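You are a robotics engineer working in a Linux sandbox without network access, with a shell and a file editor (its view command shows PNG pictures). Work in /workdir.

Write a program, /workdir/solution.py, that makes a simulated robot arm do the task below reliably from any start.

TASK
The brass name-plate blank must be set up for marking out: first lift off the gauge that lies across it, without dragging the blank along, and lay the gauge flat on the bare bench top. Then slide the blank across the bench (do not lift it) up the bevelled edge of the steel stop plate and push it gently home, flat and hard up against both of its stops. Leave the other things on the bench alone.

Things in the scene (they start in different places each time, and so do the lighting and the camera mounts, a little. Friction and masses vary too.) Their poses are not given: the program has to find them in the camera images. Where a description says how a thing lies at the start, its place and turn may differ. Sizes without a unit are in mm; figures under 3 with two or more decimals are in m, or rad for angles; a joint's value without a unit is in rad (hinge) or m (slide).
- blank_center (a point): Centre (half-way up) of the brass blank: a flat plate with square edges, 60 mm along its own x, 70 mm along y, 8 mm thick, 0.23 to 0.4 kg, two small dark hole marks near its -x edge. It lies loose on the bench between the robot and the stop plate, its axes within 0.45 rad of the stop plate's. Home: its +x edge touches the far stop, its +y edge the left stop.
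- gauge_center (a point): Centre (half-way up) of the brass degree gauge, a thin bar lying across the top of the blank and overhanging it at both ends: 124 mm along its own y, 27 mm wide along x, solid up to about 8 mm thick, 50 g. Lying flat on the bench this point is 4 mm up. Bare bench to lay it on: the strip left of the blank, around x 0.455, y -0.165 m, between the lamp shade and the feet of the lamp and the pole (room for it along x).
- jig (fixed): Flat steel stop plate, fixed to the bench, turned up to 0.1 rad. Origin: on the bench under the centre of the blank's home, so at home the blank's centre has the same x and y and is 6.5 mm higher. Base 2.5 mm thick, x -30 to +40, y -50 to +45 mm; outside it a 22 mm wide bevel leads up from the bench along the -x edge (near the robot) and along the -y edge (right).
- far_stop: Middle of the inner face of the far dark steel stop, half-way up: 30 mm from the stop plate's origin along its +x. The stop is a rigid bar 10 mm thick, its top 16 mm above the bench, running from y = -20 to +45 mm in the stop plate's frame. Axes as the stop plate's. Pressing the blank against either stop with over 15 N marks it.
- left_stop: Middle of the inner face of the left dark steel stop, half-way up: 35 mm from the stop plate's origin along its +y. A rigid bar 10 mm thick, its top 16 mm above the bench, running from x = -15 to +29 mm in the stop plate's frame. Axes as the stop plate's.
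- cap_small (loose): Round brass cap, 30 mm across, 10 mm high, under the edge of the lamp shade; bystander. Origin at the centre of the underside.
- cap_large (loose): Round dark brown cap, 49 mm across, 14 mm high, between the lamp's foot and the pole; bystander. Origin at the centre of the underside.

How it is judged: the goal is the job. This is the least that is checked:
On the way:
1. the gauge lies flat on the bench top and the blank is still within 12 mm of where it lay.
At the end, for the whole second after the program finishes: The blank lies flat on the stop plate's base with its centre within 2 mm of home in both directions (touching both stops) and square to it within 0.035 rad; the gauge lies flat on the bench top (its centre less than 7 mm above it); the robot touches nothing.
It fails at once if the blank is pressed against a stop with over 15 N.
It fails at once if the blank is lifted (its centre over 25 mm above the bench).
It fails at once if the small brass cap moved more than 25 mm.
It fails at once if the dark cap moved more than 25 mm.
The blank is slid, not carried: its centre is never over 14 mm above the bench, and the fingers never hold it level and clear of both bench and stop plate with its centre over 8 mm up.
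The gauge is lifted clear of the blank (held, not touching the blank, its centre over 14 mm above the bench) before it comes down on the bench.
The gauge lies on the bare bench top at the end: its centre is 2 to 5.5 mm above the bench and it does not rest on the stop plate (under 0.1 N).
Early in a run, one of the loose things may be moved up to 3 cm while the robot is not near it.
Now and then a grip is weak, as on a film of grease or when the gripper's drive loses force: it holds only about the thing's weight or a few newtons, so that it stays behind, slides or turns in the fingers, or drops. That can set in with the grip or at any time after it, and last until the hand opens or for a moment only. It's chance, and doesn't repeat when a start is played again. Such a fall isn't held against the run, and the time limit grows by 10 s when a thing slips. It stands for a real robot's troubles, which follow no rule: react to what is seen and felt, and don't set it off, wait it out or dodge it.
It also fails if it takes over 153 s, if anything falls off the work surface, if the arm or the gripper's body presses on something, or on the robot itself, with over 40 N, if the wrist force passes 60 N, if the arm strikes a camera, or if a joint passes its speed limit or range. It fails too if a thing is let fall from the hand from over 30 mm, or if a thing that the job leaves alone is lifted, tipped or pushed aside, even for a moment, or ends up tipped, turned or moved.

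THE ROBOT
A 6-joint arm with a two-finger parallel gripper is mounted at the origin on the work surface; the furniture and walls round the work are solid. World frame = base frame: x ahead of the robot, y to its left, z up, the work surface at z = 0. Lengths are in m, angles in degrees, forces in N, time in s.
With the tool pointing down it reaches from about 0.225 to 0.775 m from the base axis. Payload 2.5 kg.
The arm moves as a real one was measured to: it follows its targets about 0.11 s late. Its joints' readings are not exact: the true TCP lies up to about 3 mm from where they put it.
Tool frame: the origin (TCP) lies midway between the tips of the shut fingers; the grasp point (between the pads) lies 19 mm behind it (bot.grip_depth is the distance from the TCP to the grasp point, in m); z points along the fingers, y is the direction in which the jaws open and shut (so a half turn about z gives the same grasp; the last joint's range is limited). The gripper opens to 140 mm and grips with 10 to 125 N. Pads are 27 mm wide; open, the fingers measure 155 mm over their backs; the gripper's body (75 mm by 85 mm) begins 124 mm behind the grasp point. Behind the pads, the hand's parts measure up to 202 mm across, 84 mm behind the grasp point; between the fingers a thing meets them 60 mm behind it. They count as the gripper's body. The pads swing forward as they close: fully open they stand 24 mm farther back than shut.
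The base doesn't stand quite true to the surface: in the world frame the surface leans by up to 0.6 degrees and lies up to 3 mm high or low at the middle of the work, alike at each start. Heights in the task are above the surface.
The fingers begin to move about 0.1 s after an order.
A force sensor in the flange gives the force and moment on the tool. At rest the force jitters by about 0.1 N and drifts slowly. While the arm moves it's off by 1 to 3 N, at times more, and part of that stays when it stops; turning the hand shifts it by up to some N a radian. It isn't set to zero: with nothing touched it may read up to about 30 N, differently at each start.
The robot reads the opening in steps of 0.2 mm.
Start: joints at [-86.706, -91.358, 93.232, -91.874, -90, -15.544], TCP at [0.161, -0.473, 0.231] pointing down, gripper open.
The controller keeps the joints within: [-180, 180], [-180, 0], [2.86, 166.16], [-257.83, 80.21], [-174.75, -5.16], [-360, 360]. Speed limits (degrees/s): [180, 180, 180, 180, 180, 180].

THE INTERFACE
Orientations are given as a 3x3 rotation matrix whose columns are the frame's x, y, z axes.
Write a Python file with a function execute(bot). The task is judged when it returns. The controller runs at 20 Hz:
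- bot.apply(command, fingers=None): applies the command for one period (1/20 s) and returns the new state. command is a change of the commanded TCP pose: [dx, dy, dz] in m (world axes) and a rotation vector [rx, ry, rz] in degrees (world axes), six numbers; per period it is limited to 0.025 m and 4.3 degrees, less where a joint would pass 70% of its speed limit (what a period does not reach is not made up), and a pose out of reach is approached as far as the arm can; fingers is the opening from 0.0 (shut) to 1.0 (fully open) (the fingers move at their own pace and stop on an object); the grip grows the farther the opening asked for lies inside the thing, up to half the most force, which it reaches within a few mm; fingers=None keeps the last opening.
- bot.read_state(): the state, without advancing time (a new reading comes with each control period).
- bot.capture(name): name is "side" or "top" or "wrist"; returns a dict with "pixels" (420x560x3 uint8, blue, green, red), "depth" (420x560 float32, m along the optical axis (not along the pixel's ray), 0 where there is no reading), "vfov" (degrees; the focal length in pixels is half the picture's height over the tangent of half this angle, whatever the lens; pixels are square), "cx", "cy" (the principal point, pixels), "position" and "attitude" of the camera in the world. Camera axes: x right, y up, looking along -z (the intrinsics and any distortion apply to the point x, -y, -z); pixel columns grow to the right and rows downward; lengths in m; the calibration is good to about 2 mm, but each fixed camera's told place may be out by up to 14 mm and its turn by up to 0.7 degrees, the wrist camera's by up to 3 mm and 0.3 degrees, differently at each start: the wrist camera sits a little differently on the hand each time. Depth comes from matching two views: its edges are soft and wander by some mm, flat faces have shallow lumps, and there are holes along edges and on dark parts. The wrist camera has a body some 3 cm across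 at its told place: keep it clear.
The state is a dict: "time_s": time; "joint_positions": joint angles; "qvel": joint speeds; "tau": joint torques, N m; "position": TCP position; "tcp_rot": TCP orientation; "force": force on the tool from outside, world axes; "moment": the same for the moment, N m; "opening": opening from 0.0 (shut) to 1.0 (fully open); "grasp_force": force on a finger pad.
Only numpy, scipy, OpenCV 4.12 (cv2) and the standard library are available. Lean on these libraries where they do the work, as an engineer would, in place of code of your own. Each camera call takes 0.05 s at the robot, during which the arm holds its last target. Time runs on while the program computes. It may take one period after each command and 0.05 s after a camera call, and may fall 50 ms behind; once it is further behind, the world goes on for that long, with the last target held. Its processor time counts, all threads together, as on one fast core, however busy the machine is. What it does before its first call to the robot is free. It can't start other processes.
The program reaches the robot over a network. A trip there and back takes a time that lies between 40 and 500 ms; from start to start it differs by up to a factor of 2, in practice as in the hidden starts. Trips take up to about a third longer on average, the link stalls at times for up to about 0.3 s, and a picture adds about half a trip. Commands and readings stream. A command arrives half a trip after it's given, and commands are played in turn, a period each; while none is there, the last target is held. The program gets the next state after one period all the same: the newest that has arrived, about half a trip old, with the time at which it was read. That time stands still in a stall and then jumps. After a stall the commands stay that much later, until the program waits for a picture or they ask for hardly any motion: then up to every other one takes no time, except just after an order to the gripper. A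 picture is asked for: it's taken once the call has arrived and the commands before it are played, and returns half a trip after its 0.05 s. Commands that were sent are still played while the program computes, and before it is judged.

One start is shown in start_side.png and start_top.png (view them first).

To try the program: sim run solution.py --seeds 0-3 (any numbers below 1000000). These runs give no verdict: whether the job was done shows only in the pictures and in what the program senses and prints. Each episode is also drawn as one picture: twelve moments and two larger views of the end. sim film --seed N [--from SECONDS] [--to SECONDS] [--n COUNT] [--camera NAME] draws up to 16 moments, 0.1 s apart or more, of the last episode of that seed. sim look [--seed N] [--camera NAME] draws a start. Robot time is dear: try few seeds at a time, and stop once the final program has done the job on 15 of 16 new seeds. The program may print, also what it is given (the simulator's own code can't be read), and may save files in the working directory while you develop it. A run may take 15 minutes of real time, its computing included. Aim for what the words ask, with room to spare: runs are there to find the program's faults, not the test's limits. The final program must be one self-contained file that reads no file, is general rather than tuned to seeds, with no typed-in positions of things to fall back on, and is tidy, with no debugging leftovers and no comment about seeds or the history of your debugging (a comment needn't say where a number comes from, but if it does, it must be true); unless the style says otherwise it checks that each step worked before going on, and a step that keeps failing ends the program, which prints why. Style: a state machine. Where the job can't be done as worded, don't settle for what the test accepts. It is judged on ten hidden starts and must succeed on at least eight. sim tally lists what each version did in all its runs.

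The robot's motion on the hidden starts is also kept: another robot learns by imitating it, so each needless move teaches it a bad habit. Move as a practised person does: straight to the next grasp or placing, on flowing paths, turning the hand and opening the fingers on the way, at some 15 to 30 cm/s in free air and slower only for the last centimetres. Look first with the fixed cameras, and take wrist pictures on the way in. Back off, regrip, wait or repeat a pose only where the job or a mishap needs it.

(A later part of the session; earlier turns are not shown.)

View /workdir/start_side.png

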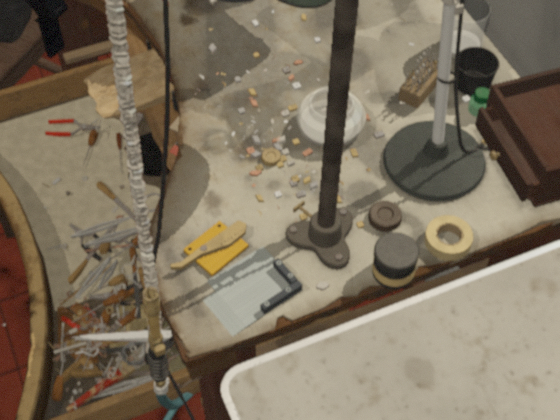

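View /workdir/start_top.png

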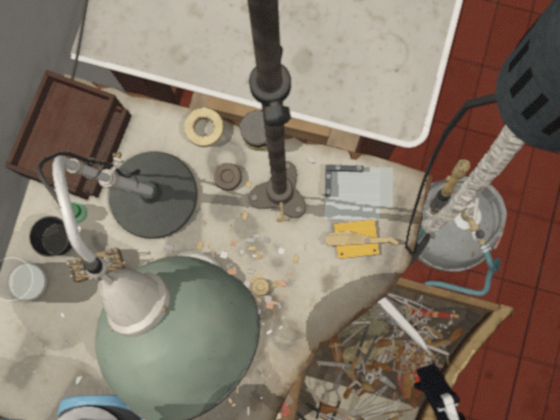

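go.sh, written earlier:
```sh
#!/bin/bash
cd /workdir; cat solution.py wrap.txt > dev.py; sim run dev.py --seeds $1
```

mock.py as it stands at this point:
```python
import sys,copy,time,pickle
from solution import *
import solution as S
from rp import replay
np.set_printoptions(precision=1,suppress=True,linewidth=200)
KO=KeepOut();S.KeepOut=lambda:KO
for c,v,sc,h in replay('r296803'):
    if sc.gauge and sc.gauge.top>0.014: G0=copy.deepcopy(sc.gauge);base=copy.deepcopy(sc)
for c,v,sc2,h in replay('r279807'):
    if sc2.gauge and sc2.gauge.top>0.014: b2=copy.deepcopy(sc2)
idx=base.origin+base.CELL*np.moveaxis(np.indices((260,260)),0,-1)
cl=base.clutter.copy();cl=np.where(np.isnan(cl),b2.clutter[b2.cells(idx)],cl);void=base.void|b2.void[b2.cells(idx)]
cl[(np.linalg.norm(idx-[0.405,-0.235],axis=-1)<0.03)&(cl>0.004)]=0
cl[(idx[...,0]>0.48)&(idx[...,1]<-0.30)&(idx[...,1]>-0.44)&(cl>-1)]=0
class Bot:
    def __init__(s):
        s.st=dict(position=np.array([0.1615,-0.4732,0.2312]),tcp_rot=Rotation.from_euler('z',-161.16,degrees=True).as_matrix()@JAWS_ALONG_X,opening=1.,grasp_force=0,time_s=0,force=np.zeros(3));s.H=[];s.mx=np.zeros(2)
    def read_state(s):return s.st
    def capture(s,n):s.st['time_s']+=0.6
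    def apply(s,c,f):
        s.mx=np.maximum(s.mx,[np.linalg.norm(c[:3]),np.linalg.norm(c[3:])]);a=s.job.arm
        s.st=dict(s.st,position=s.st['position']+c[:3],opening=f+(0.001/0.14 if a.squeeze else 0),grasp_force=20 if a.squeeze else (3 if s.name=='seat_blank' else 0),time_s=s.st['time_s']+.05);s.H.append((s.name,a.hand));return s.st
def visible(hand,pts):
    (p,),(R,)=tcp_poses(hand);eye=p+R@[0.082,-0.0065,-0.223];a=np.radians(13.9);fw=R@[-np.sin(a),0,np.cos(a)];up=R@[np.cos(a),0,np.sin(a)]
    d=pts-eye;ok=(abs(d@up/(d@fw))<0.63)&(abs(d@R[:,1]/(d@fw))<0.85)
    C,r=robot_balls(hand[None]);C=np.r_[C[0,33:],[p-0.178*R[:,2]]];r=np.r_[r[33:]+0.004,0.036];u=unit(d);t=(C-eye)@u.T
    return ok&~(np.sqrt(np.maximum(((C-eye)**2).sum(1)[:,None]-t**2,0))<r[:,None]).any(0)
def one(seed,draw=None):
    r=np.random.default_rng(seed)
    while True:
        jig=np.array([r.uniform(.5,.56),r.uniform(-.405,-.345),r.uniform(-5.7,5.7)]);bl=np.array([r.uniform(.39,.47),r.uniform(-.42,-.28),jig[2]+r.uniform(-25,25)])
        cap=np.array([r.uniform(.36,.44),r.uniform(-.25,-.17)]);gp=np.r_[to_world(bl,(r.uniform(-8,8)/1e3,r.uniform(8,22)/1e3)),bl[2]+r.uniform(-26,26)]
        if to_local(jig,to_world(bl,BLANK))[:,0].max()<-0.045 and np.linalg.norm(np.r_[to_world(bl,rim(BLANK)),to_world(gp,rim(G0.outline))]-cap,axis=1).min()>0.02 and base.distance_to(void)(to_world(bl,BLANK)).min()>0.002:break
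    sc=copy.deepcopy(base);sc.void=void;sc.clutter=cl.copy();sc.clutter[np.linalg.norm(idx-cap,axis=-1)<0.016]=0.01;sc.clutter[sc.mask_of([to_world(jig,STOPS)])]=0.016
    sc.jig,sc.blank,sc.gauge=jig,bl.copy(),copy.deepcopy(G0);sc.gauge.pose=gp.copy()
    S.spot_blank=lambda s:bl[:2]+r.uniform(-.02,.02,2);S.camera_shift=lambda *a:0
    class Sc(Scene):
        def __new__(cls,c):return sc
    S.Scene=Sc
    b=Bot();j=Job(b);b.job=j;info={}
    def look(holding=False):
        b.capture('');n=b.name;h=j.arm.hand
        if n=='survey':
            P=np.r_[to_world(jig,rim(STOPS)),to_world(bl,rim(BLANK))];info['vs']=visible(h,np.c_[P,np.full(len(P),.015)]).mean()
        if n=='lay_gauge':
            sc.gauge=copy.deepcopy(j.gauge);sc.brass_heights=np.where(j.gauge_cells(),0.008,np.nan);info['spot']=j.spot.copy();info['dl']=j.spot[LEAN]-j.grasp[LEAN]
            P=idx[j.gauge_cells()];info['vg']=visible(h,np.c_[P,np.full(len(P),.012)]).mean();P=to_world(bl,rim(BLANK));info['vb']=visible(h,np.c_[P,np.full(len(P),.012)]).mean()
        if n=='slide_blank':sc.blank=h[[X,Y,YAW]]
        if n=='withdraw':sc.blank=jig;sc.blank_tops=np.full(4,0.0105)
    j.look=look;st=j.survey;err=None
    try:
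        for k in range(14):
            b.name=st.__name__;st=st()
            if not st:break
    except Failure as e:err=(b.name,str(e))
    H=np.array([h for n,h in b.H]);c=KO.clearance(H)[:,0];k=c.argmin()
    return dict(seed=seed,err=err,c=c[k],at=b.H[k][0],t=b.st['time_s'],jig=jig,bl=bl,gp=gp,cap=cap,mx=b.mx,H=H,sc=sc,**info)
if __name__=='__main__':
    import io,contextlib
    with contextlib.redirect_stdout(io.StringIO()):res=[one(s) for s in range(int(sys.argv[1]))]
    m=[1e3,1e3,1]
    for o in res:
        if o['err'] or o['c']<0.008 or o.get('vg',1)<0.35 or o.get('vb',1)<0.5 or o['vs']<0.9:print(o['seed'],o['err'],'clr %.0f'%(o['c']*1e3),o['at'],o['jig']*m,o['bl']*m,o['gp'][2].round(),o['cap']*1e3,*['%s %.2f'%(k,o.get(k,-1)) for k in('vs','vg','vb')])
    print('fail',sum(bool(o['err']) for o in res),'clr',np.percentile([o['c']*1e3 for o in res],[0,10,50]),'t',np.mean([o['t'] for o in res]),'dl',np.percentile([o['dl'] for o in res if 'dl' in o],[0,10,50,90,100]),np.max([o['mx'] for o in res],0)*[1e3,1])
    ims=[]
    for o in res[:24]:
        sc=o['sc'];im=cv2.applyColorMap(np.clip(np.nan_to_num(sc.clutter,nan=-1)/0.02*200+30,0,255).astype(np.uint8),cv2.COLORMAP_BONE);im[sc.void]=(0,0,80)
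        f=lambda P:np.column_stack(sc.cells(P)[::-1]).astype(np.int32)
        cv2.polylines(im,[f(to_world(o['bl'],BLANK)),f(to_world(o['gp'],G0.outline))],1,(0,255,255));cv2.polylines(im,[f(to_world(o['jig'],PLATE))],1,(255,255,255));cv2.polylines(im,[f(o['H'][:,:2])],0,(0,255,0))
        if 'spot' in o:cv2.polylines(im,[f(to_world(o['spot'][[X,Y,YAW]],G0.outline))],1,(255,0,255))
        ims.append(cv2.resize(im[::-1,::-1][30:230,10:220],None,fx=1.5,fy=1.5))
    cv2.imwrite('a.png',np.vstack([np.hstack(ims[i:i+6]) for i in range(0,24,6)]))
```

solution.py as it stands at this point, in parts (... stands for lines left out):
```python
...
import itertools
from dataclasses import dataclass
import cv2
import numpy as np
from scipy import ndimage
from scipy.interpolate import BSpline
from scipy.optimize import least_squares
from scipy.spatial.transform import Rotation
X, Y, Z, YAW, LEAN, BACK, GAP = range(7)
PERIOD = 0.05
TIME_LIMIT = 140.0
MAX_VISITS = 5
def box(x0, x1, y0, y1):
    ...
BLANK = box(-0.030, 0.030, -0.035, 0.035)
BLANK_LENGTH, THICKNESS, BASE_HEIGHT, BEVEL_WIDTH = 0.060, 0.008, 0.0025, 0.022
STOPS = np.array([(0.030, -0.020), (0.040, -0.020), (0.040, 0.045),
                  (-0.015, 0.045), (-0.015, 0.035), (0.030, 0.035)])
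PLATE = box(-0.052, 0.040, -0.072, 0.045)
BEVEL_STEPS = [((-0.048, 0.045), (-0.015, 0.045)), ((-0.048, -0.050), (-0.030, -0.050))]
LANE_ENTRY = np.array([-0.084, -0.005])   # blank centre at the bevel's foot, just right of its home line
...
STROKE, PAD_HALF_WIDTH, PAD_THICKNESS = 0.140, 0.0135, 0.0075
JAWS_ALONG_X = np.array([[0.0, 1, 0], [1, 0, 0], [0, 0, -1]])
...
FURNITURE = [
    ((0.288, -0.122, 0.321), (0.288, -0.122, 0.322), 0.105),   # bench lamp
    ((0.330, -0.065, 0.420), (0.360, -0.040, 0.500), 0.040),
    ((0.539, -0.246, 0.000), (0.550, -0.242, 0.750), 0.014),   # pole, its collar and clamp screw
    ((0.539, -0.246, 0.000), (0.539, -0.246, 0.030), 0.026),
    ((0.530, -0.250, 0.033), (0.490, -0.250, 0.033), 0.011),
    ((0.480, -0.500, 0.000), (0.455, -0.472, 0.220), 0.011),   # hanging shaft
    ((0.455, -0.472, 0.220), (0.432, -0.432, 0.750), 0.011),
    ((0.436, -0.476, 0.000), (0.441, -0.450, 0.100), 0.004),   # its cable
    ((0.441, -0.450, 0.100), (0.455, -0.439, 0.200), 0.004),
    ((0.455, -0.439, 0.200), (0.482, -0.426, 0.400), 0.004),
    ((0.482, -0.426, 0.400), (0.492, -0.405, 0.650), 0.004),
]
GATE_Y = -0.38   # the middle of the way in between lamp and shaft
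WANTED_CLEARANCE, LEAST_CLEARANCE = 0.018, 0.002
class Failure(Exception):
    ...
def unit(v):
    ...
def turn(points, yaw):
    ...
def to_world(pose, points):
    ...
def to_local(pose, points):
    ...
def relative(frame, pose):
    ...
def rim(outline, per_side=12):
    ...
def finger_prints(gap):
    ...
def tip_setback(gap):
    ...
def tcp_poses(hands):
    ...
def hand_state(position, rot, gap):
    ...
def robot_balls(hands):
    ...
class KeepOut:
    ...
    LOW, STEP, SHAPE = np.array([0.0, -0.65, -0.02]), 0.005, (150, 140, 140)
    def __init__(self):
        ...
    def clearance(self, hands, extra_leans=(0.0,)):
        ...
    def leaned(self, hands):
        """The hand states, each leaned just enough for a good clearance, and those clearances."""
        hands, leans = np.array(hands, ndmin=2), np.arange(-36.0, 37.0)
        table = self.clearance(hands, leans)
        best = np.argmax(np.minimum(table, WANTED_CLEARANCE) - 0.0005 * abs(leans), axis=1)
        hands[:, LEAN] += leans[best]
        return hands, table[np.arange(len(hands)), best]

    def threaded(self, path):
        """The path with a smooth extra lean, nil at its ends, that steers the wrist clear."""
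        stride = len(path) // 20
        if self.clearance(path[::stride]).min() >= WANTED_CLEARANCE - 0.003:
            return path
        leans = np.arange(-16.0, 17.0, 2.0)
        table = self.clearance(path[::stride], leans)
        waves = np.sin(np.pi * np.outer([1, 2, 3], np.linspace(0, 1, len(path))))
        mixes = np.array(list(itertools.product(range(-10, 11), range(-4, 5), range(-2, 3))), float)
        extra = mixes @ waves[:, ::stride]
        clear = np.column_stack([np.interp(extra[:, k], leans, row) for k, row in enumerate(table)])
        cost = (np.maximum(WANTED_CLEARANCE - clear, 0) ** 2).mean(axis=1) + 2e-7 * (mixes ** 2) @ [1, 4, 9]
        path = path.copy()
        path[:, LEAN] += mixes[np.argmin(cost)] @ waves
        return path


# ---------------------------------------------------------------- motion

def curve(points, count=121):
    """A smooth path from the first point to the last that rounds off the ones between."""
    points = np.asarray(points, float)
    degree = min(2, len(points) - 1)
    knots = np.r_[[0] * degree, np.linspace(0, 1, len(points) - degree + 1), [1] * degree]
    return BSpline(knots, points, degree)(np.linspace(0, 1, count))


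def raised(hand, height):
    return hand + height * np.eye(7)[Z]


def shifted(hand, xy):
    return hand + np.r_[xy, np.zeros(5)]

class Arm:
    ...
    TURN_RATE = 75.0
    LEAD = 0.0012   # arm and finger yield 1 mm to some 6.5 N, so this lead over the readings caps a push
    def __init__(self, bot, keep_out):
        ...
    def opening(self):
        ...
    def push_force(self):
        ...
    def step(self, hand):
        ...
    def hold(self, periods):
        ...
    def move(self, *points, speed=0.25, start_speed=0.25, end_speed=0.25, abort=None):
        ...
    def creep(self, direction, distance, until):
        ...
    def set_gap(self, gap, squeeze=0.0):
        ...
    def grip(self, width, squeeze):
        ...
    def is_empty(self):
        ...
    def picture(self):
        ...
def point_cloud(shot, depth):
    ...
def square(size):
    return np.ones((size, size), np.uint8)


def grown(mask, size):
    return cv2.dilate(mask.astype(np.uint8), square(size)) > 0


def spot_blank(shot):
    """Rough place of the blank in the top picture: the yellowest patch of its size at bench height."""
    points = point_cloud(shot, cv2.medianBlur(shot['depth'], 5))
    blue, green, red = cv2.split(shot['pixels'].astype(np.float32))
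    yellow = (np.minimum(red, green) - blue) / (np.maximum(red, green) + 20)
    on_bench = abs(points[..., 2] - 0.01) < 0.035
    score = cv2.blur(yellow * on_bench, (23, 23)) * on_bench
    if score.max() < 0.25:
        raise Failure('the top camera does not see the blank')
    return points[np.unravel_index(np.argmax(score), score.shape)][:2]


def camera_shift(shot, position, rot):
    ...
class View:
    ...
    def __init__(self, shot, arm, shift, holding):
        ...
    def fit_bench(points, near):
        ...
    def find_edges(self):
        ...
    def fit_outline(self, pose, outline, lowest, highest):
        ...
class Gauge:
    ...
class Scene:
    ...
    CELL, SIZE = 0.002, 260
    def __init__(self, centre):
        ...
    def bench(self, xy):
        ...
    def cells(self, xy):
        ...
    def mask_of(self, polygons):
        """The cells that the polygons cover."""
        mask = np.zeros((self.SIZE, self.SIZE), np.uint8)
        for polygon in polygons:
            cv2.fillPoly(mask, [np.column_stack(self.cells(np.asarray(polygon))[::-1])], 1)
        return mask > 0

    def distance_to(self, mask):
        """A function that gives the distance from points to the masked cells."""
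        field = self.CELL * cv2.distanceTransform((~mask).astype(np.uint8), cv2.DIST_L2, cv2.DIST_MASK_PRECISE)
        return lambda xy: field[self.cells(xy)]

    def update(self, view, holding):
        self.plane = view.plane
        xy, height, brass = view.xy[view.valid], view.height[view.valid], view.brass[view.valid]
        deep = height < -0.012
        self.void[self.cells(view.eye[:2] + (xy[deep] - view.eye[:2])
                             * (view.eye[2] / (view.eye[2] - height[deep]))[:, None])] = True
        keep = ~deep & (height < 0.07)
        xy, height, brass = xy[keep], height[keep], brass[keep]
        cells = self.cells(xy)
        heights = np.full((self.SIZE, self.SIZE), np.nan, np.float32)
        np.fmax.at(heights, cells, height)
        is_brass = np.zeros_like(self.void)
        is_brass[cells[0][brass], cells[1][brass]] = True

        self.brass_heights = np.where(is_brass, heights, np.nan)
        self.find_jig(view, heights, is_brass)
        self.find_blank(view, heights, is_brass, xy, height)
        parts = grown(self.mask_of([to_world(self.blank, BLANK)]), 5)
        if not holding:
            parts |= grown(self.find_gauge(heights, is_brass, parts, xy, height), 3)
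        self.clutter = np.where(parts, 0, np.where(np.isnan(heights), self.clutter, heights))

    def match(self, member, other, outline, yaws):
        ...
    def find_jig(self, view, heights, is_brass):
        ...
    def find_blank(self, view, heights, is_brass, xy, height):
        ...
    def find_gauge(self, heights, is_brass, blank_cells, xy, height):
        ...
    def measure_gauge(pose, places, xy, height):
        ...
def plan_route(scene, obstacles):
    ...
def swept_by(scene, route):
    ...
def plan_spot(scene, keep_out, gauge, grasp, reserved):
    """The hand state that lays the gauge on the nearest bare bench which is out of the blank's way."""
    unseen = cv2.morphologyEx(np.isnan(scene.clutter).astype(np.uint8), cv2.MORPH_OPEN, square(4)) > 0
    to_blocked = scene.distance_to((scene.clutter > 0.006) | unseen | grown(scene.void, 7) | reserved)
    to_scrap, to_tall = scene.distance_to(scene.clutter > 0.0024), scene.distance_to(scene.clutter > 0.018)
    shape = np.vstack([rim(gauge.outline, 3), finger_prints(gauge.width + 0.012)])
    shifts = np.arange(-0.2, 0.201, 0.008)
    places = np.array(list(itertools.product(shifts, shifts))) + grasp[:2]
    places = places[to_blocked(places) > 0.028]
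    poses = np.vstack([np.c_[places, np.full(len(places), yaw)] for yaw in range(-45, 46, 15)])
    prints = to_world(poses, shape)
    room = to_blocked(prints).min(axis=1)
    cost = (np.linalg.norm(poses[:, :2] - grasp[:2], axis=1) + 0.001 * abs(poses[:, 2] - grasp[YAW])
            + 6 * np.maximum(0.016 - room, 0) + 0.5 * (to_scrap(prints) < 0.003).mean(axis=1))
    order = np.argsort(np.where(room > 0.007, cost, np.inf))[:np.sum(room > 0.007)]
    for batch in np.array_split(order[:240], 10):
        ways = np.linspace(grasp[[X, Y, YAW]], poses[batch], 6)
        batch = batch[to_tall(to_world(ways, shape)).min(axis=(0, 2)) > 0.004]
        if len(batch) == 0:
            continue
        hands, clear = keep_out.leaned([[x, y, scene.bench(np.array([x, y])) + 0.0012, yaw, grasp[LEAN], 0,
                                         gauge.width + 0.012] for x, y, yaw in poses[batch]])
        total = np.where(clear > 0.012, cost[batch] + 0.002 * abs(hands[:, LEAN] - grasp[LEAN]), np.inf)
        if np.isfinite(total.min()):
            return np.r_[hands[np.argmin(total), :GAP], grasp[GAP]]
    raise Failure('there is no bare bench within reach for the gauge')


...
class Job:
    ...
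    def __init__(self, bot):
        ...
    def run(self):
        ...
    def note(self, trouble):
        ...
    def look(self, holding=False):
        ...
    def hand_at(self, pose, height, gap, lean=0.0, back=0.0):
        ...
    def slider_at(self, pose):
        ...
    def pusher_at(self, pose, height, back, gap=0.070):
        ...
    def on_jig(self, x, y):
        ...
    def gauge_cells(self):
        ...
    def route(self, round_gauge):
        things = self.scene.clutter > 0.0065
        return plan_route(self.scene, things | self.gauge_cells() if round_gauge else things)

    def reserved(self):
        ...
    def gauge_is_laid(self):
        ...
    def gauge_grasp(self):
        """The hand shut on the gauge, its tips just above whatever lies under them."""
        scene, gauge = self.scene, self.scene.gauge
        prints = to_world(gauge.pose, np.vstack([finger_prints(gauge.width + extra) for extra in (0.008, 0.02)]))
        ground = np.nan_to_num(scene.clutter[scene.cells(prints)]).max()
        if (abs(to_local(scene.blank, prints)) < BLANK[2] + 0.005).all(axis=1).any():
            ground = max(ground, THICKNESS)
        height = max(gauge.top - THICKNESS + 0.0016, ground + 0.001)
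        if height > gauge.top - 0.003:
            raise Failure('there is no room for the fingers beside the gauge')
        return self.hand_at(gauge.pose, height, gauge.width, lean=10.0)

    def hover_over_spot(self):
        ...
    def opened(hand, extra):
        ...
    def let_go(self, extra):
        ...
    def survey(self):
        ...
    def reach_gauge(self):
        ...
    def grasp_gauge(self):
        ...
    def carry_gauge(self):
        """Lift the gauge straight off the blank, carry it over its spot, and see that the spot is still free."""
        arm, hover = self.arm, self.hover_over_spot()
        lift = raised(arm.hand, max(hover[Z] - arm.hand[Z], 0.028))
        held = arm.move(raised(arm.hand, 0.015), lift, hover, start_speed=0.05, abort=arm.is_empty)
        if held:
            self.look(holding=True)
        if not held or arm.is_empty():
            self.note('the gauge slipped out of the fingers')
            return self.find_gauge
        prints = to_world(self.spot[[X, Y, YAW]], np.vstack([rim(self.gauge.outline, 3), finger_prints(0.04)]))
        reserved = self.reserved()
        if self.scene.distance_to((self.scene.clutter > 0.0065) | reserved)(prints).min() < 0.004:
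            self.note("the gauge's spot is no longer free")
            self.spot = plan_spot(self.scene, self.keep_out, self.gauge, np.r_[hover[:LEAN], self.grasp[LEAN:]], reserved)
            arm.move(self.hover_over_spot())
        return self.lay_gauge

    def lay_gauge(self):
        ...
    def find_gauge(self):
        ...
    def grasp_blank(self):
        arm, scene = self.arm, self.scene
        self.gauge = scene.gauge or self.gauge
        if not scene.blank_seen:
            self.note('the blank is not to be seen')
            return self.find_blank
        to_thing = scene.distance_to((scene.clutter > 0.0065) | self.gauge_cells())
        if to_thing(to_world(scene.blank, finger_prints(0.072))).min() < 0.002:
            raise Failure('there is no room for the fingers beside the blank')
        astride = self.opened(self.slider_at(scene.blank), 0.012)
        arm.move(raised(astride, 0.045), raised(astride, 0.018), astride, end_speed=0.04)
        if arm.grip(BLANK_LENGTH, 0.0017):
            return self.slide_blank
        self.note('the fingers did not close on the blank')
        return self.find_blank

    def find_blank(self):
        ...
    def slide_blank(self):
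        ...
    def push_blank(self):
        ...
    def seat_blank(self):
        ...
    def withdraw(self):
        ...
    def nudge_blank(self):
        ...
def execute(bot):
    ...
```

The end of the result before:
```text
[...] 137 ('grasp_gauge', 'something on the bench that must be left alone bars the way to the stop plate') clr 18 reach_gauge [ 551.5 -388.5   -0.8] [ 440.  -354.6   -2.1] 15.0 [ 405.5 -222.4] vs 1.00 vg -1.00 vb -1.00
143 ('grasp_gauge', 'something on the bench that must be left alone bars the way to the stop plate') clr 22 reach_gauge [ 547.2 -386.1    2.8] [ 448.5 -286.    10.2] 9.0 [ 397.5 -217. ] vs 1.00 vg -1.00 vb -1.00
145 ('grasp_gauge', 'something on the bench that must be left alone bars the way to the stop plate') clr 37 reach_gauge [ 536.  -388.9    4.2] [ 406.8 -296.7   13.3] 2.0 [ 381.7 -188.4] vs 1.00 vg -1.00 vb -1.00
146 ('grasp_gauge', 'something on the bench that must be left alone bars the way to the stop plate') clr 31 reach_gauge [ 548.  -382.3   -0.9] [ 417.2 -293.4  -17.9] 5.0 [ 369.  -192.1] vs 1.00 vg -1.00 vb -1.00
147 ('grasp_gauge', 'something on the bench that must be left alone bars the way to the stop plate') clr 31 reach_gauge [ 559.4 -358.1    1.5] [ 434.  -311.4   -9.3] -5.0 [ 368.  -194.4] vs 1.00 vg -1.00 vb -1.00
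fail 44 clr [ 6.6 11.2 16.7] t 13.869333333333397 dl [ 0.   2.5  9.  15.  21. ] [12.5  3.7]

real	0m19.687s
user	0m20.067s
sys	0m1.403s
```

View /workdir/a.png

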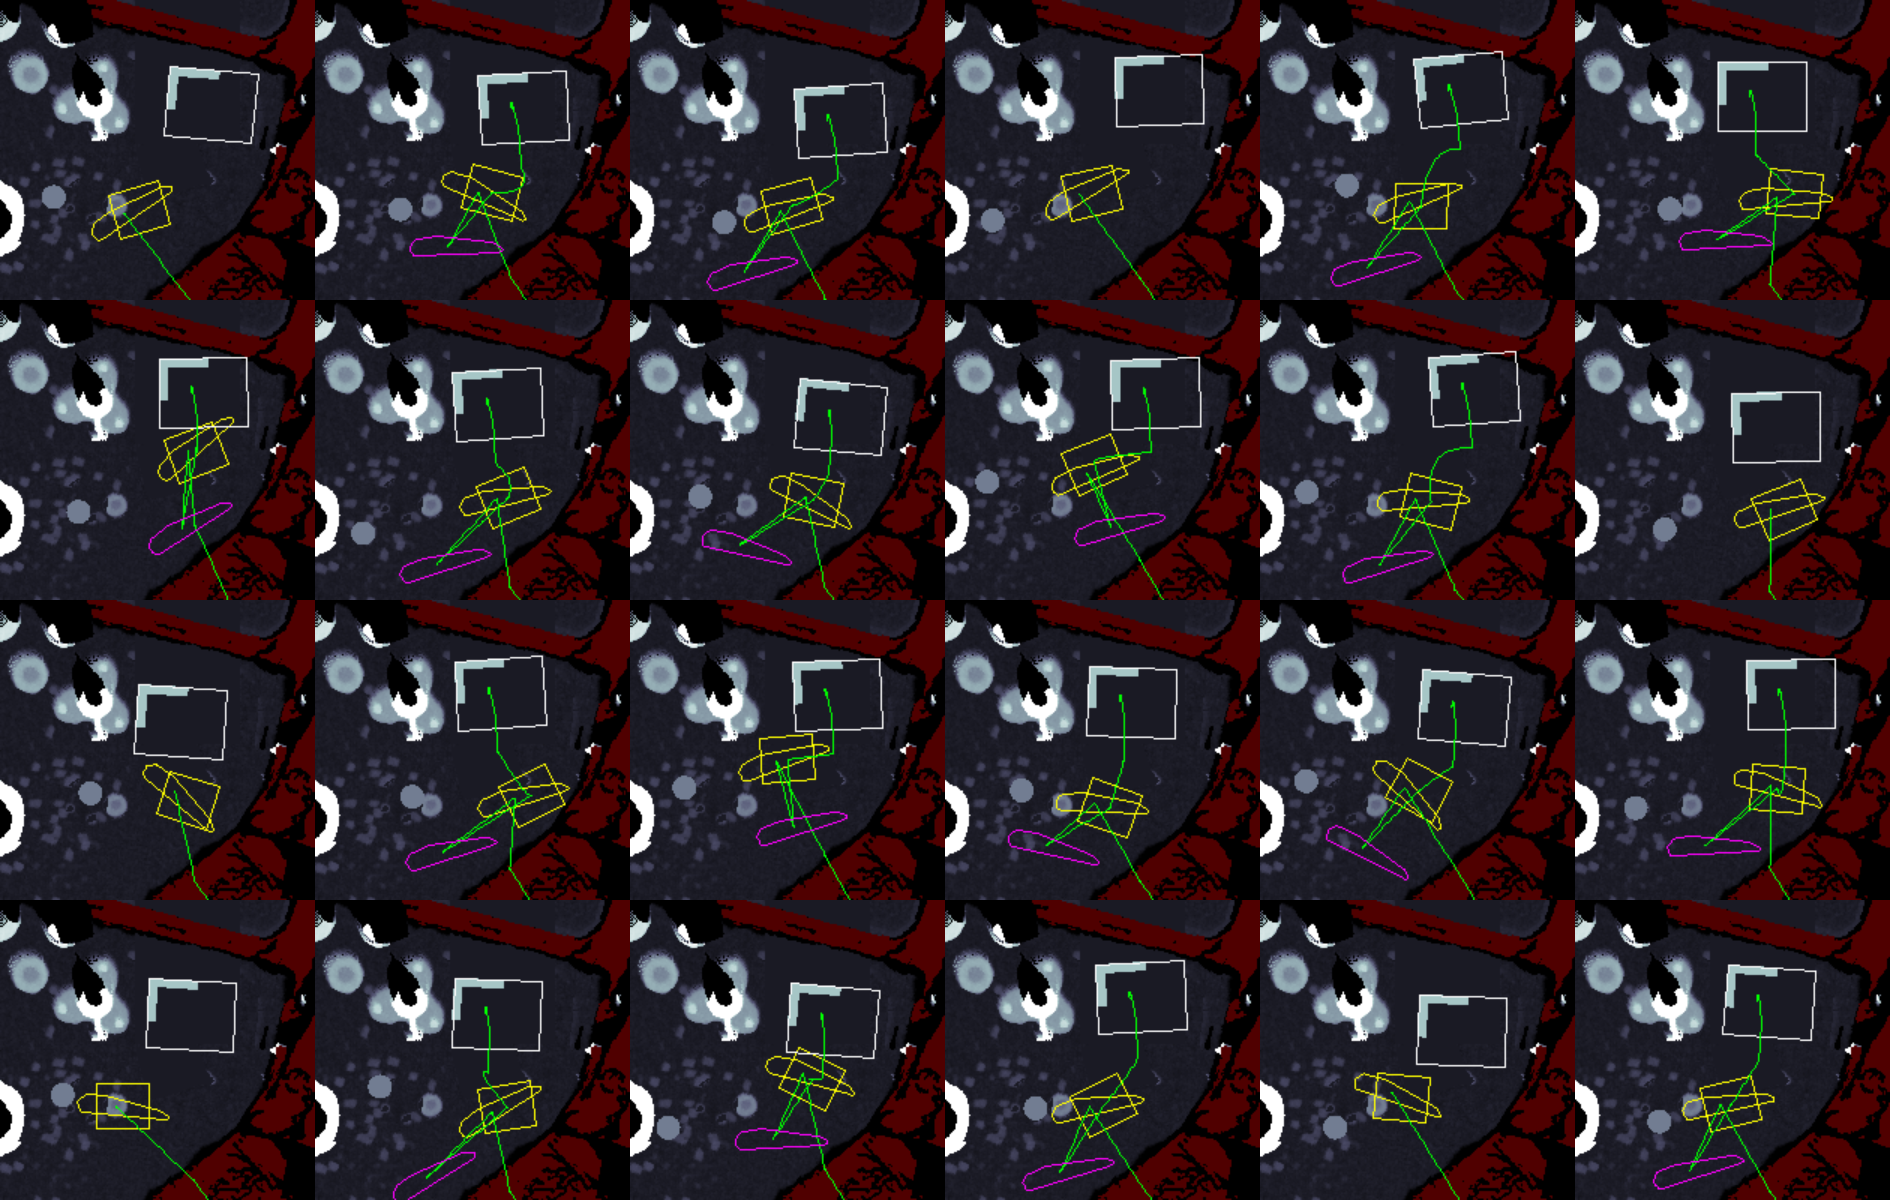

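```bash
cd /workdir; python - <<'E'
s=open('solution.py').read()
def rep(a,b):
    global s
    assert s.count(a)==1,a
    s=s.replace(a,b)
i=s.index("    def threaded(");j=s.index("# ---------------------------------------------------------------- motion")
s=s[:i]+'''    def threaded(self, path):
        """The path, steered clear by a smooth extra lean and, if need be, a sideways bow where it is in the air."""
        stride = len(path) // 20
        plain = self.clearance(path[::stride])[:, 0]
        good = min(WANTED_CLEARANCE, plain[0], plain[-1]) - 0.004
        if plain.min() >= good:
            return path
        leans = np.arange(-16.0, 17.0, 2.0)
        waves = np.sin(np.pi * np.outer([1, 2, 3], np.linspace(0, 1, len(path))))
        mixes = np.array(list(itertools.product(range(-10, 11), range(-4, 5), range(-2, 3))), float)
        extra = mixes @ waves[:, ::stride]
        aloft = np.clip((path[:, Z] - 0.025) / 0.03, 0, 1)
        best = plain.min(), path
        for bow in (0, 0.02, 0.04, -0.02) if aloft.any() else (0,):
            trial = path.copy()
            trial[:, Y] += bow * aloft * waves[0]
            table = self.clearance(trial[::stride], leans)
            clear = np.column_stack([np.interp(extra[:, k], leans, row) for k, row in enumerate(table)])
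            shortfall = np.maximum(WANTED_CLEARANCE - clear, 0) * 1000
            mix = np.argmin((shortfall ** 3).mean(axis=1) + mixes ** 2 @ [1, 4, 9])
            trial[:, LEAN] += mixes[mix] @ waves
            if clear[mix].min() > best[0] + 0.001:
                best = clear[mix].min(), trial
            if best[0] >= min(good, 0.01):
                break
        return best[1]


'''+s[j:]
rep('''def spot_blank(''','''def without_specks(mask, size):
    return cv2.morphologyEx(mask.astype(np.uint8), cv2.MORPH_OPEN, square(size)) > 0


def spot_blank(''')
rep("cv2.morphologyEx(np.isnan(scene.clutter).astype(np.uint8), cv2.MORPH_OPEN, square(4)) > 0","without_specks(np.isnan(scene.clutter), 5)")
rep('''    def distance_to(''','''    def things(self, above=0.0065):
        """The cells where something other than the blank and the gauge stands that high."""
        return without_specks(self.clutter > above, 3)

    def distance_to(''')
rep("scene.distance_to((scene.clutter > 0.006) |","scene.distance_to(scene.things() |")
rep("scene.distance_to(scene.clutter > 0.0024), scene.distance_to(scene.clutter > 0.018)","scene.distance_to(scene.things(0.0022)), scene.distance_to(scene.things(0.018))")
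rep("things = self.scene.clutter > 0.0065","things = self.scene.things()")
rep("self.scene.distance_to((self.scene.clutter > 0.0065) | reserved)","self.scene.distance_to(self.scene.things() | reserved)")
rep("scene.distance_to((scene.clutter > 0.0065) | self.gauge_cells())","scene.distance_to(scene.things() | self.gauge_cells())")
rep("ground = np.nan_to_num(scene.clutter[scene.cells(prints)]).max()","ground = np.where(scene.things(), scene.clutter, 0)[scene.cells(prints)].max()")
rep("parts, xy, height), 3)","parts, xy, height), 5)")
open('solution.py','w').write(s)
m=open('mock.py').read().replace("[0.405,-0.235],axis=-1)<0.03","[0.395,-0.265],axis=-1)<0.03").replace("r.uniform(-.25,-.17)","r.uniform(-.28,-.17)");open('mock.py','w').write(m)
E
export OMP_NUM_THREADS=1 OPENBLAS_NUM_THREADS=1; time python mock.py 300
```

View /workdir/a.png

```text
24 ('grasp_gauge', 'there is no bare bench within reach for the gauge') clr 27 reach_gauge [ 542.9 -382.7   -5.1] [ 447.3 -317.4  -26. ] -36.0 [ 397.2 -229.9] vs 1.00 vg -1.00 vb -1.00
25 None clr 7 push_blank [ 509.6 -405.    -3.2] [ 419.4 -419.7  -18.6] -5.0 [ 439.3 -193.4] vs 1.00 vg 0.99 vb 0.77
34 ('reach_gauge', 'there is no room for the fingers beside the gauge') clr 73 survey [ 540.7 -359.3   -3.7] [ 459.5 -280.1   16.9] 7.0 [ 369.3 -237.4] vs 1.00 vg -1.00 vb -1.00
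35 ('grasp_blank', 'there is no room for the fingers beside the blank') clr 20 lay_gauge [ 533.7 -397.8    1.5] [ 432.8 -300.9  -13.7] 2.0 [ 387.7 -263. ] vs 1.00 vg 0.55 vb 0.81
44 None clr 7 grasp_blank [ 524.7 -348.6    4.9] [ 447.2 -417.3   19.7] 38.0 [ 432.1 -222.4] vs 1.00 vg 1.00 vb 0.81
68 None clr 5 grasp_blank [ 529.1 -354.1    2. ] [ 440.1 -283.4   11.6] -6.0 [ 370.4 -222.1] vs 1.00 vg 0.45 vb 0.79
75 ('grasp_gauge', 'something on the bench that must be left alone bars the way to the stop plate') clr 15 reach_gauge [ 547.3 -358.4   -0.7] [ 467.6 -305.     4.1] 3.0 [ 361.  -220.9] vs 1.00 vg -1.00 vb -1.00
98 None clr 11 carry_gauge [ 556.6 -353.9   -4.9] [ 413.3 -407.9  -12.4] -30.0 [ 382.4 -275. ] vs 0.89 vg 1.00 vb 0.73
143 None clr 5 grasp_blank [ 547.2 -386.1    2.8] [ 448.5 -286.    10.2] 9.0 [ 397.5 -234.7] vs 1.00 vg 0.42 vb 0.79
154 None clr 19 push_blank [ 535.  -365.4   -3.4] [ 405.9 -293.   -24.4] -29.0 [ 402.1 -183.7] vs 1.00 vg 0.34 vb 0.75
165 ('grasp_blank', 'there is no room for the fingers beside the blank') clr 13 grasp_gauge [ 559.9 -363.9    0.5] [ 453.9 -298.8    1. ] 7.0 [ 372.8 -203.7] vs 1.00 vg 0.39 vb 0.79
168 None clr 8 grasp_blank [ 548.2 -402.7   -4.1] [ 407.3 -409.   -27.2] -10.0 [ 436.2 -170.3] vs 1.00 vg 0.94 vb 0.79
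179 None clr 18 slide_blank [ 555.1 -348.6    5.3] [ 400.3 -317.2  -12.7] -16.0 [ 385.7 -183.4] vs 0.74 vg 0.65 vb 0.79
181 ('grasp_gauge', 'something on the bench that must be left alone bars the way to the stop plate') clr 24 reach_gauge [ 556.9 -378.3    4.5] [ 459.2 -284.8   18.4] 7.0 [ 364.  -269.2] vs 1.00 vg -1.00 vb -1.00
183 None clr 19 withdraw [ 557.1 -350.8    2.2] [ 396.4 -312.    14.4] 36.0 [ 428.7 -240.1] vs 0.83 vg 0.84 vb 0.77
195 None clr 7 withdraw [ 502.1 -399.9    3.2] [ 414.1 -335.1  -13.2] -20.0 [ 373.3 -208.6] vs 1.00 vg 0.75 vb 0.79
222 ('grasp_gauge', 'something on the bench that must be left alone bars the way to the stop plate') clr 28 reach_gauge [ 544.  -386.3   -2.9] [ 450.3 -285.2  -16.3] -15.0 [ 405.8 -244.6] vs 1.00 vg -1.00 vb -1.00
237 None clr 7 withdraw [ 501.1 -401.4   -2.3] [ 416.4 -418.9   -6.2] -18.0 [ 391.8 -221.3] vs 1.00 vg 0.99 vb 0.79
280 None clr 18 grasp_blank [ 559.9 -361.3    3.1] [ 451.6 -302.6   -0.6] -10.0 [ 386.6 -253. ] vs 1.00 vg 0.33 vb 0.83
fail 7 clr [ 4.9 11.2 15.1] t 17.108500000000088 dl [ 0.  2.  9. 17. 30.] [12.5  3.7]

real	0m34.798s
user	0m36.252s
sys	0m2.345s
```

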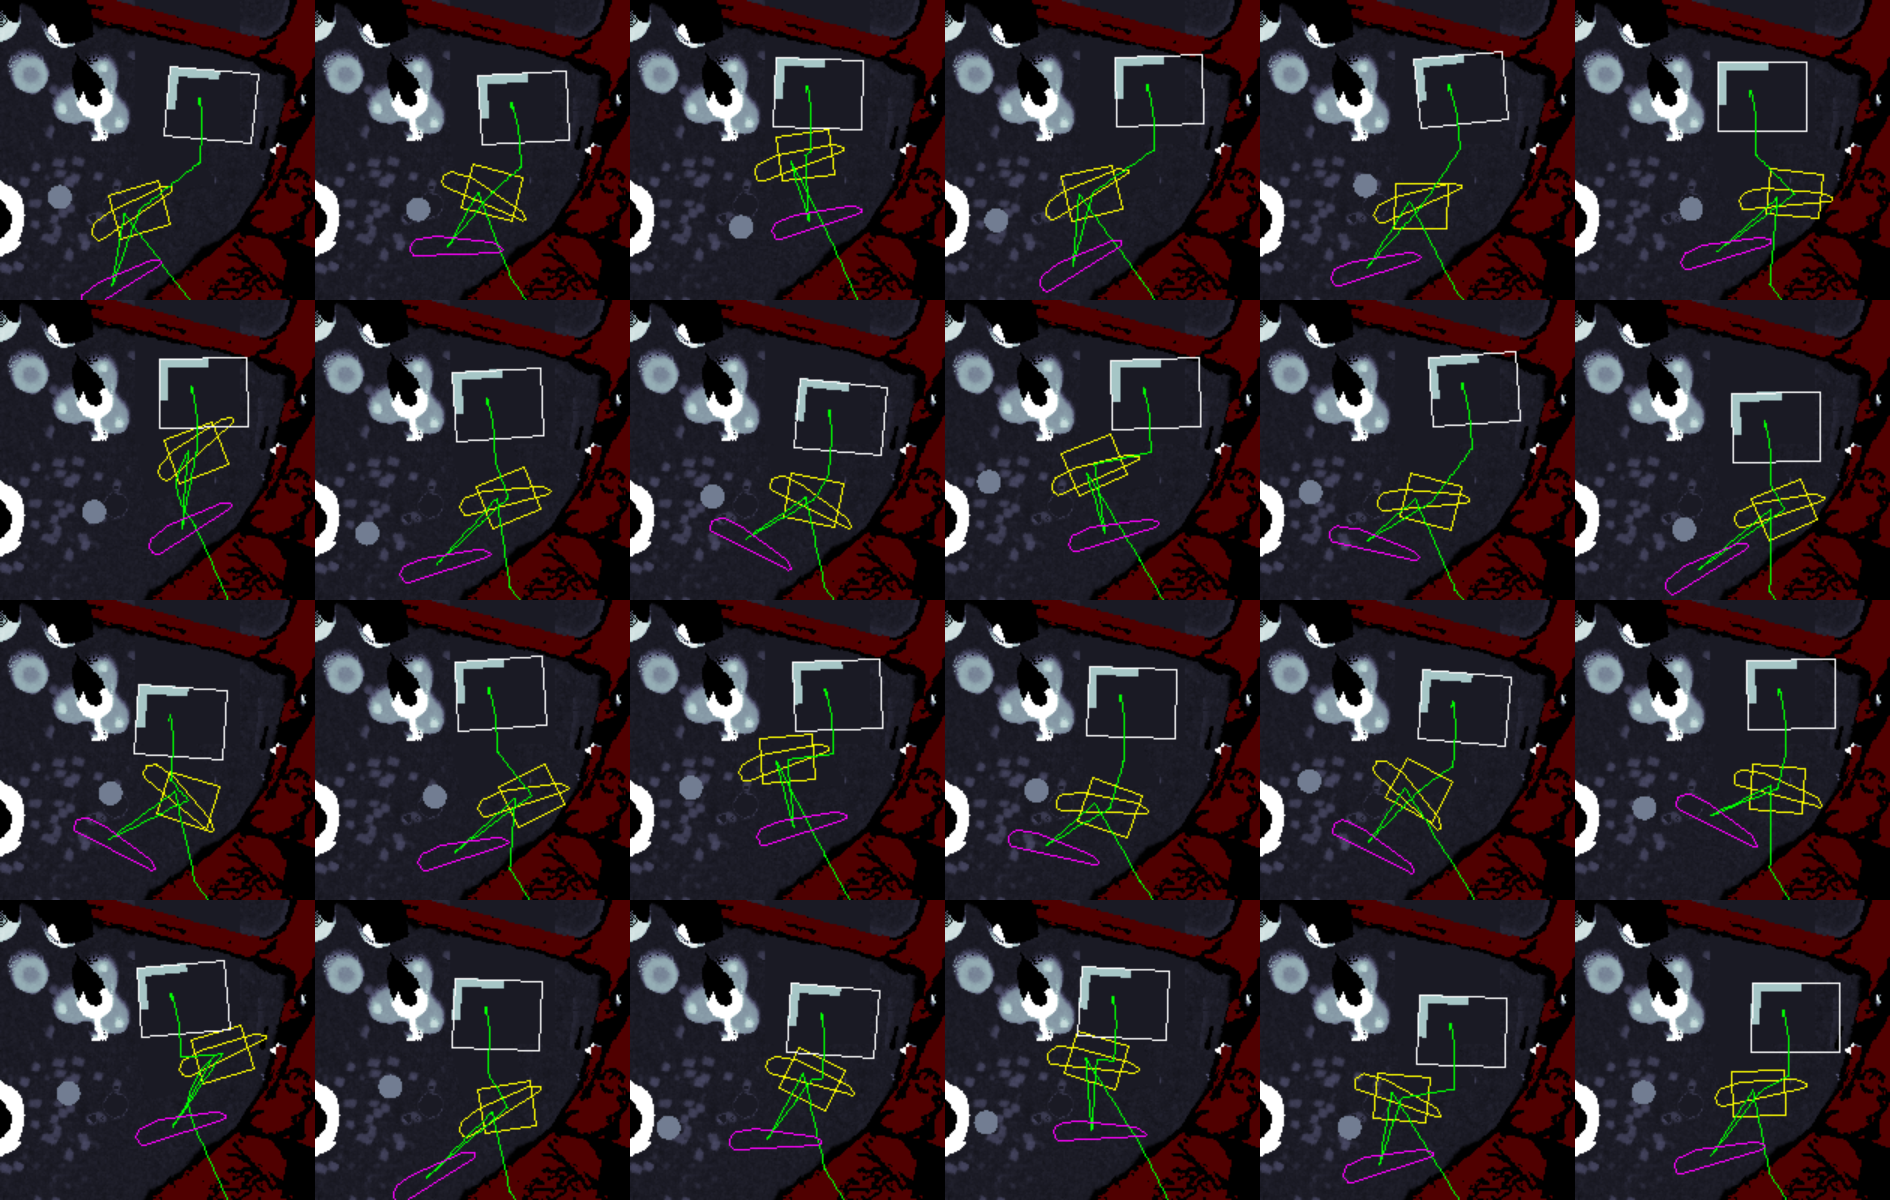

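```bash
cd /workdir; python - <<'E'
s=open('solution.py').read()
s=s.replace("poses[batch], 6)\n","poses[batch], 6)[1:]\n")
open('solution.py','w').write(s)
E
./go.sh 5,20,28,37
```

```text
seed 5: ran (26.22 s, 0.53 s of it while the program computed)
  peaks (forces smoothed over 0.04 s; joint_speed as a share of its limit): {'wrist_N': 7.9, 'joint_speed': 0.39}
  printed:
      0.0 survey [ 161.5 -473.2  255.1 -161.2    0.     0.   139.9]
    log r267360
          jig [ 551.1 -363.1   -2.2] blank True [-103.2  -65.1  -17.7] [9.  8.2 8.2 9. ] gauge (array([ 451.2, -404.3,  -37.4]), array([22. , 16.2])) cpu 0.08
      4.0 reach_gauge [ 338.1 -380.   120.   -60.    22.     0.    50. ]
          jig [ 551.7 -362.9   -2.1] blank True [-102.6  -65.4  -18.1] [8.9 8.2 8.2 9. ] gauge (array([ 454.2, -401.7,  -36.5]), array([23. , 16.2])) cpu 0.07
      6.4 grasp_gauge [ 451.4 -404.1   60.8  -37.4  -13.    -0.    46. ]
      7.9 carry_gauge [ 454.2 -401.7   14.9  -36.5  -10.    -0.    23. ]
          jig [ 552.3 -362.9   -2. ] blank False [-103.2  -65.4  -18.2] [8.9 8.2 8.2 9. ] gauge False cpu 0.06
     10.1 lay_gauge [ 382.2 -313.7   58.5  -30.    15.     0.    23. ]
          jig [ 552.4 -362.8   -2.3] blank True [-103.5  -65.6  -17.7] [8.4 8.1 8.  8.4] gauge (array([ 379.5, -317.9,  -30.5]), array([22.6,  8.3])) cpu 0.06
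     13.3 grasp_blank [ 424.2 -385.8   74.5  -23.6   -4.     0.    76. ]
     15.0 slide_blank [ 446.3 -424.2    6.3  -20.   -17.    -0.    60. ]
          jig [ 552.3 -362.6   -2.4] blank True [-83.9  -8.9   0.1] [8.2 8.2 8.3 8.2] gauge (array([ 380.4, -318.1,  -30.6]), array([23.1,  8.3])) cpu 0.06
     17.0 push_blank [ 468.3 -364.4    8.    -2.3   -1.     0.    60. ]
     19.7 seat_blank [ 554.7 -361.3    8.5   -2.4    0.    14.    70. ]
     22.8 withdraw [ 557.7 -359.3    8.5   -2.4    0.    14.    70. ]
          jig [ 552.3 -363.    -2.1] blank True [-0.7 -0.3 -1. ] [10.6 10.6 10.7 10.7] gauge (array([ 380.5, -317.3,  -30.2]), array([23.4,  8.3])) cpu 0.07
    The blank is home: seen -0.7 mm, -0.3 mm and -1.0 degrees from it.
seed 20: ran (22.49 s, 0.55 s of it while the program computed)
  peaks (forces smoothed over 0.04 s; joint_speed as a share of its limit): {'wrist_N': 7.33, 'joint_speed': 0.4}
  printed:
      0.0 survey [ 161.5 -473.2  255.1 -161.2    0.     0.   139.9]
    log r297550
          jig [ 539.3 -372.5    0.3] blank True [-88.    5.8  23.1] [8.3 8.8 9.  8.5] gauge (array([ 452.7, -356.7,    7.1]), array([22. , 16.2])) cpu 0.08
      3.4 reach_gauge [ 322.5 -380.   120.   -60.    22.     0.    50. ]
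          jig [ 540.5 -373.2    0.4] blank True [-87.2   5.5  21.6] [8.3 8.7 8.7 8.3] gauge (array([ 453.5, -357.4,    7.4]), array([21. , 16.3])) cpu 0.07
      5.5 grasp_gauge [ 452.7 -356.7   60.4    7.1    1.     0.    46. ]
      6.9 carry_gauge [ 453.5 -357.4   15.     7.4    1.    -0.    21. ]
          jig [ 541.1 -373.1    0.5] blank False [-87.8   5.5  21.6] [8.3 8.7 8.7 8.3] gauge False cpu 0.06
      8.5 lay_gauge [ 365.5 -325.4   41.2   15.    10.     0.    21. ]
          jig [ 540.5 -373.3    0.2] blank True [-87.3   5.2  22.2] [8.2 8.5 8.4 8.2] gauge (array([ 364. , -320.4,   16.8]), array([22.7,  8.2])) cpu 0.07
     11.1 grasp_blank [ 422.6 -353.3   74.7   19.6    0.     0.    76. ]
     12.6 slide_blank [ 453.2 -368.5    8.4   22.5   -1.    -0.    60. ]
          jig [ 540.9 -373.5    0.3] blank True [-84.1  -4.3   0.7] [8.6 8.5 8.1 8.3] gauge (array([ 365.7, -325.9,   15.7]), array([23. ,  8.3])) cpu 0.07
     13.9 push_blank [ 456.5 -378.7    8.4    0.2   -2.     0.    60. ]
     16.6 seat_blank [ 543.2 -371.8    8.8    0.3   -2.    14.    70. ]
     19.5 withdraw [ 546.6 -369.5    8.8    0.3   -2.    14.    70. ]
          jig [ 541.1 -374.1    0.8] blank True [-0.5  0.1 -0.7] [10.6 10.5 10.5 10.6] gauge (array([ 366.9, -334.3,   12.5]), array([20.6,  8.3])) cpu 0.07
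    The blank is home: seen -0.5 mm, 0.1 mm and -0.7 degrees from it.
seed 28: ran (27.27 s, 0.51 s of it while the program computed)
  peaks (forces smoothed over 0.04 s; joint_speed as a share of its limit): {'wrist_N': 9.62, 'joint_speed': 0.43}
  printed:
      0.0 survey [ 161.5 -473.2  255.  -161.2   -0.     0.   139.9]
    log r258307
          jig [ 551.4 -368.2   -5.4] blank True [-159.7   42.9   32.7] [8.6 8.5 8.6 8.7] gauge (array([ 387.4, -295.9,   37.5]), array([22.4, 16. ])) cpu 0.08
      4.1 reach_gauge [ 279.6 -380.   120.   -60.    22.     0.    50. ]
          jig [ 551.4 -368.2   -5.4] blank True [-159.1   43.2   32.3] [8.4 8.3 8.5 8.6] gauge (array([ 387.8, -296.2,   37.4]), array([22.1, 16.1])) cpu 0.07
      6.8 grasp_gauge [ 387.6 -296.2   61.4   37.5   13.     0.    46.4]
      8.3 carry_gauge [ 387.8 -296.2   14.6   37.4   13.    -0.    22.1]
          jig [ 551.4 -368.2   -5.4] blank False [-159.1   43.2   32.3] [8.4 8.3 8.5 8.6] gauge False cpu 0.05
     10.2 lay_gauge [ 299.8 -280.2   38.7   30.    20.     0.    22.1]
          jig [ 551.4 -368.2   -5.4] blank True [-159.4   43.2   32.8] [8.1 8.2 8.3 8.2] gauge (array([ 297.9, -275.9,   31.6]), array([23.6,  8.2])) cpu 0.06
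     13.1 grasp_blank [ 363.  -299.7   74.5   28.     9.     0.    76. ]
     14.8 slide_blank [ 396.9 -310.2    7.    27.4   10.    -0.    60. ]
          jig [ 552.2 -368.4   -5.1] blank True [-85.1  -3.6  -0.9] [8.2 8.2 8.1 8.1] gauge (array([ 307.1, -292.2,   27.5]), array([20.3,  8.2])) cpu 0.07
     17.2 push_blank [ 467.3 -365.3    8.7   -5.4   -1.     0.    60. ]
     19.9 seat_blank [ 554.7 -367.2    9.6   -5.1    0.    14.    70. ]
     23.9 withdraw [ 559.  -365.1    9.6   -5.1    0.    14.    70. ]
          jig [ 552.5 -368.8   -5.1] blank True [ 0.4  0.2 -0.2] [10.5 10.6 10.6 10.5] gauge None cpu 0.07
    The blank is home: seen 0.4 mm, 0.2 mm and -0.2 degrees from it.
seed 37: ran (25.79 s, 0.53 s of it while the program computed)
  peaks (forces smoothed over 0.04 s; joint_speed as a share of its limit): {'wrist_N': 7.78, 'joint_speed': 0.38}
  printed:
      0.0 survey [ 161.5 -473.2  255.1 -161.2   -0.     0.   139.9]
    log r300614
          jig [ 548.9 -365.3    3.8] blank True [-93.  -48.1 -25.4] [8.8 8.3 8.4 8.9] gauge (array([ 457.4, -410.9,  -16.4]), array([23.5, 16.1])) cpu 0.08
      3.9 reach_gauge [ 368.5 -380.   120.   -60.    22.     0.    50. ]
          jig [ 549.4 -364.8    3.5] blank True [-92.1 -49.3 -24. ] [8.8 7.8 8.2 9.2] gauge (array([ 458.3, -408.1,  -15.8]), array([22.1, 16.2])) cpu 0.06
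      6.2 grasp_gauge [ 457.5 -410.6   63.   -16.4  -14.     0.    47.5]
      7.8 carry_gauge [ 458.3 -408.1   16.1  -15.8  -11.    -0.    22.1]
          jig [ 549.4 -364.2    2.7] blank False [-91.6 -51.1 -23.3] [8.8 7.8 8.2 9.2] gauge False cpu 0.06
      9.7 lay_gauge [ 378.3 -328.1   54.6  -15.    11.     0.    22.1]
          jig [ 549.8 -364.2    2.9] blank True [-91.9 -50.6 -23.7] [8.  8.1 8.1 8. ] gauge (array([ 378.4, -329.5,  -16.1]), array([23.2,  8.2])) cpu 0.06
     12.9 grasp_blank [ 431.7 -387.5   75.9  -18.6   -4.     0.    76. ]
     14.7 slide_blank [ 460.5 -419.4    8.2  -20.8  -14.    -0.    60. ]
          jig [ 549.9 -364.3    2.8] blank True [-84.3  -7.   -0.3] [8.2 8.1 8.2 8.3] gauge (array([ 377.3, -334.7,  -15.5]), array([22.6,  8.2])) cpu 0.06
     16.5 push_blank [ 466.1 -373.4    9.4    2.9   -2.     0.    60. ]
     19.2 seat_blank [ 552.2 -362.6    9.6    2.8   -1.    14.    70. ]
     22.4 withdraw [ 555.3 -360.3    9.6    2.8   -1.    14.    70. ]
          jig [ 550.1 -364.7    3.1] blank True [-0.2  0.   0.3] [10.7 10.6 10.5 10.5] gauge (array([ 377.2, -334.9,  -15.7]), array([23.1,  8.3])) cpu 0.07
    The blank is home: seen -0.2 mm, 0.0 mm and 0.3 degrees from it.
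seed 5 drawn, picture: /workdir/pics/film_16_5.png
seed 20 drawn, picture: /workdir/pics/film_16_20.png
seed 28 drawn, picture: /workdir/pics/film_16_28.png
seed 37 drawn, picture: /workdir/pics/film_16_37.png
4 run
```

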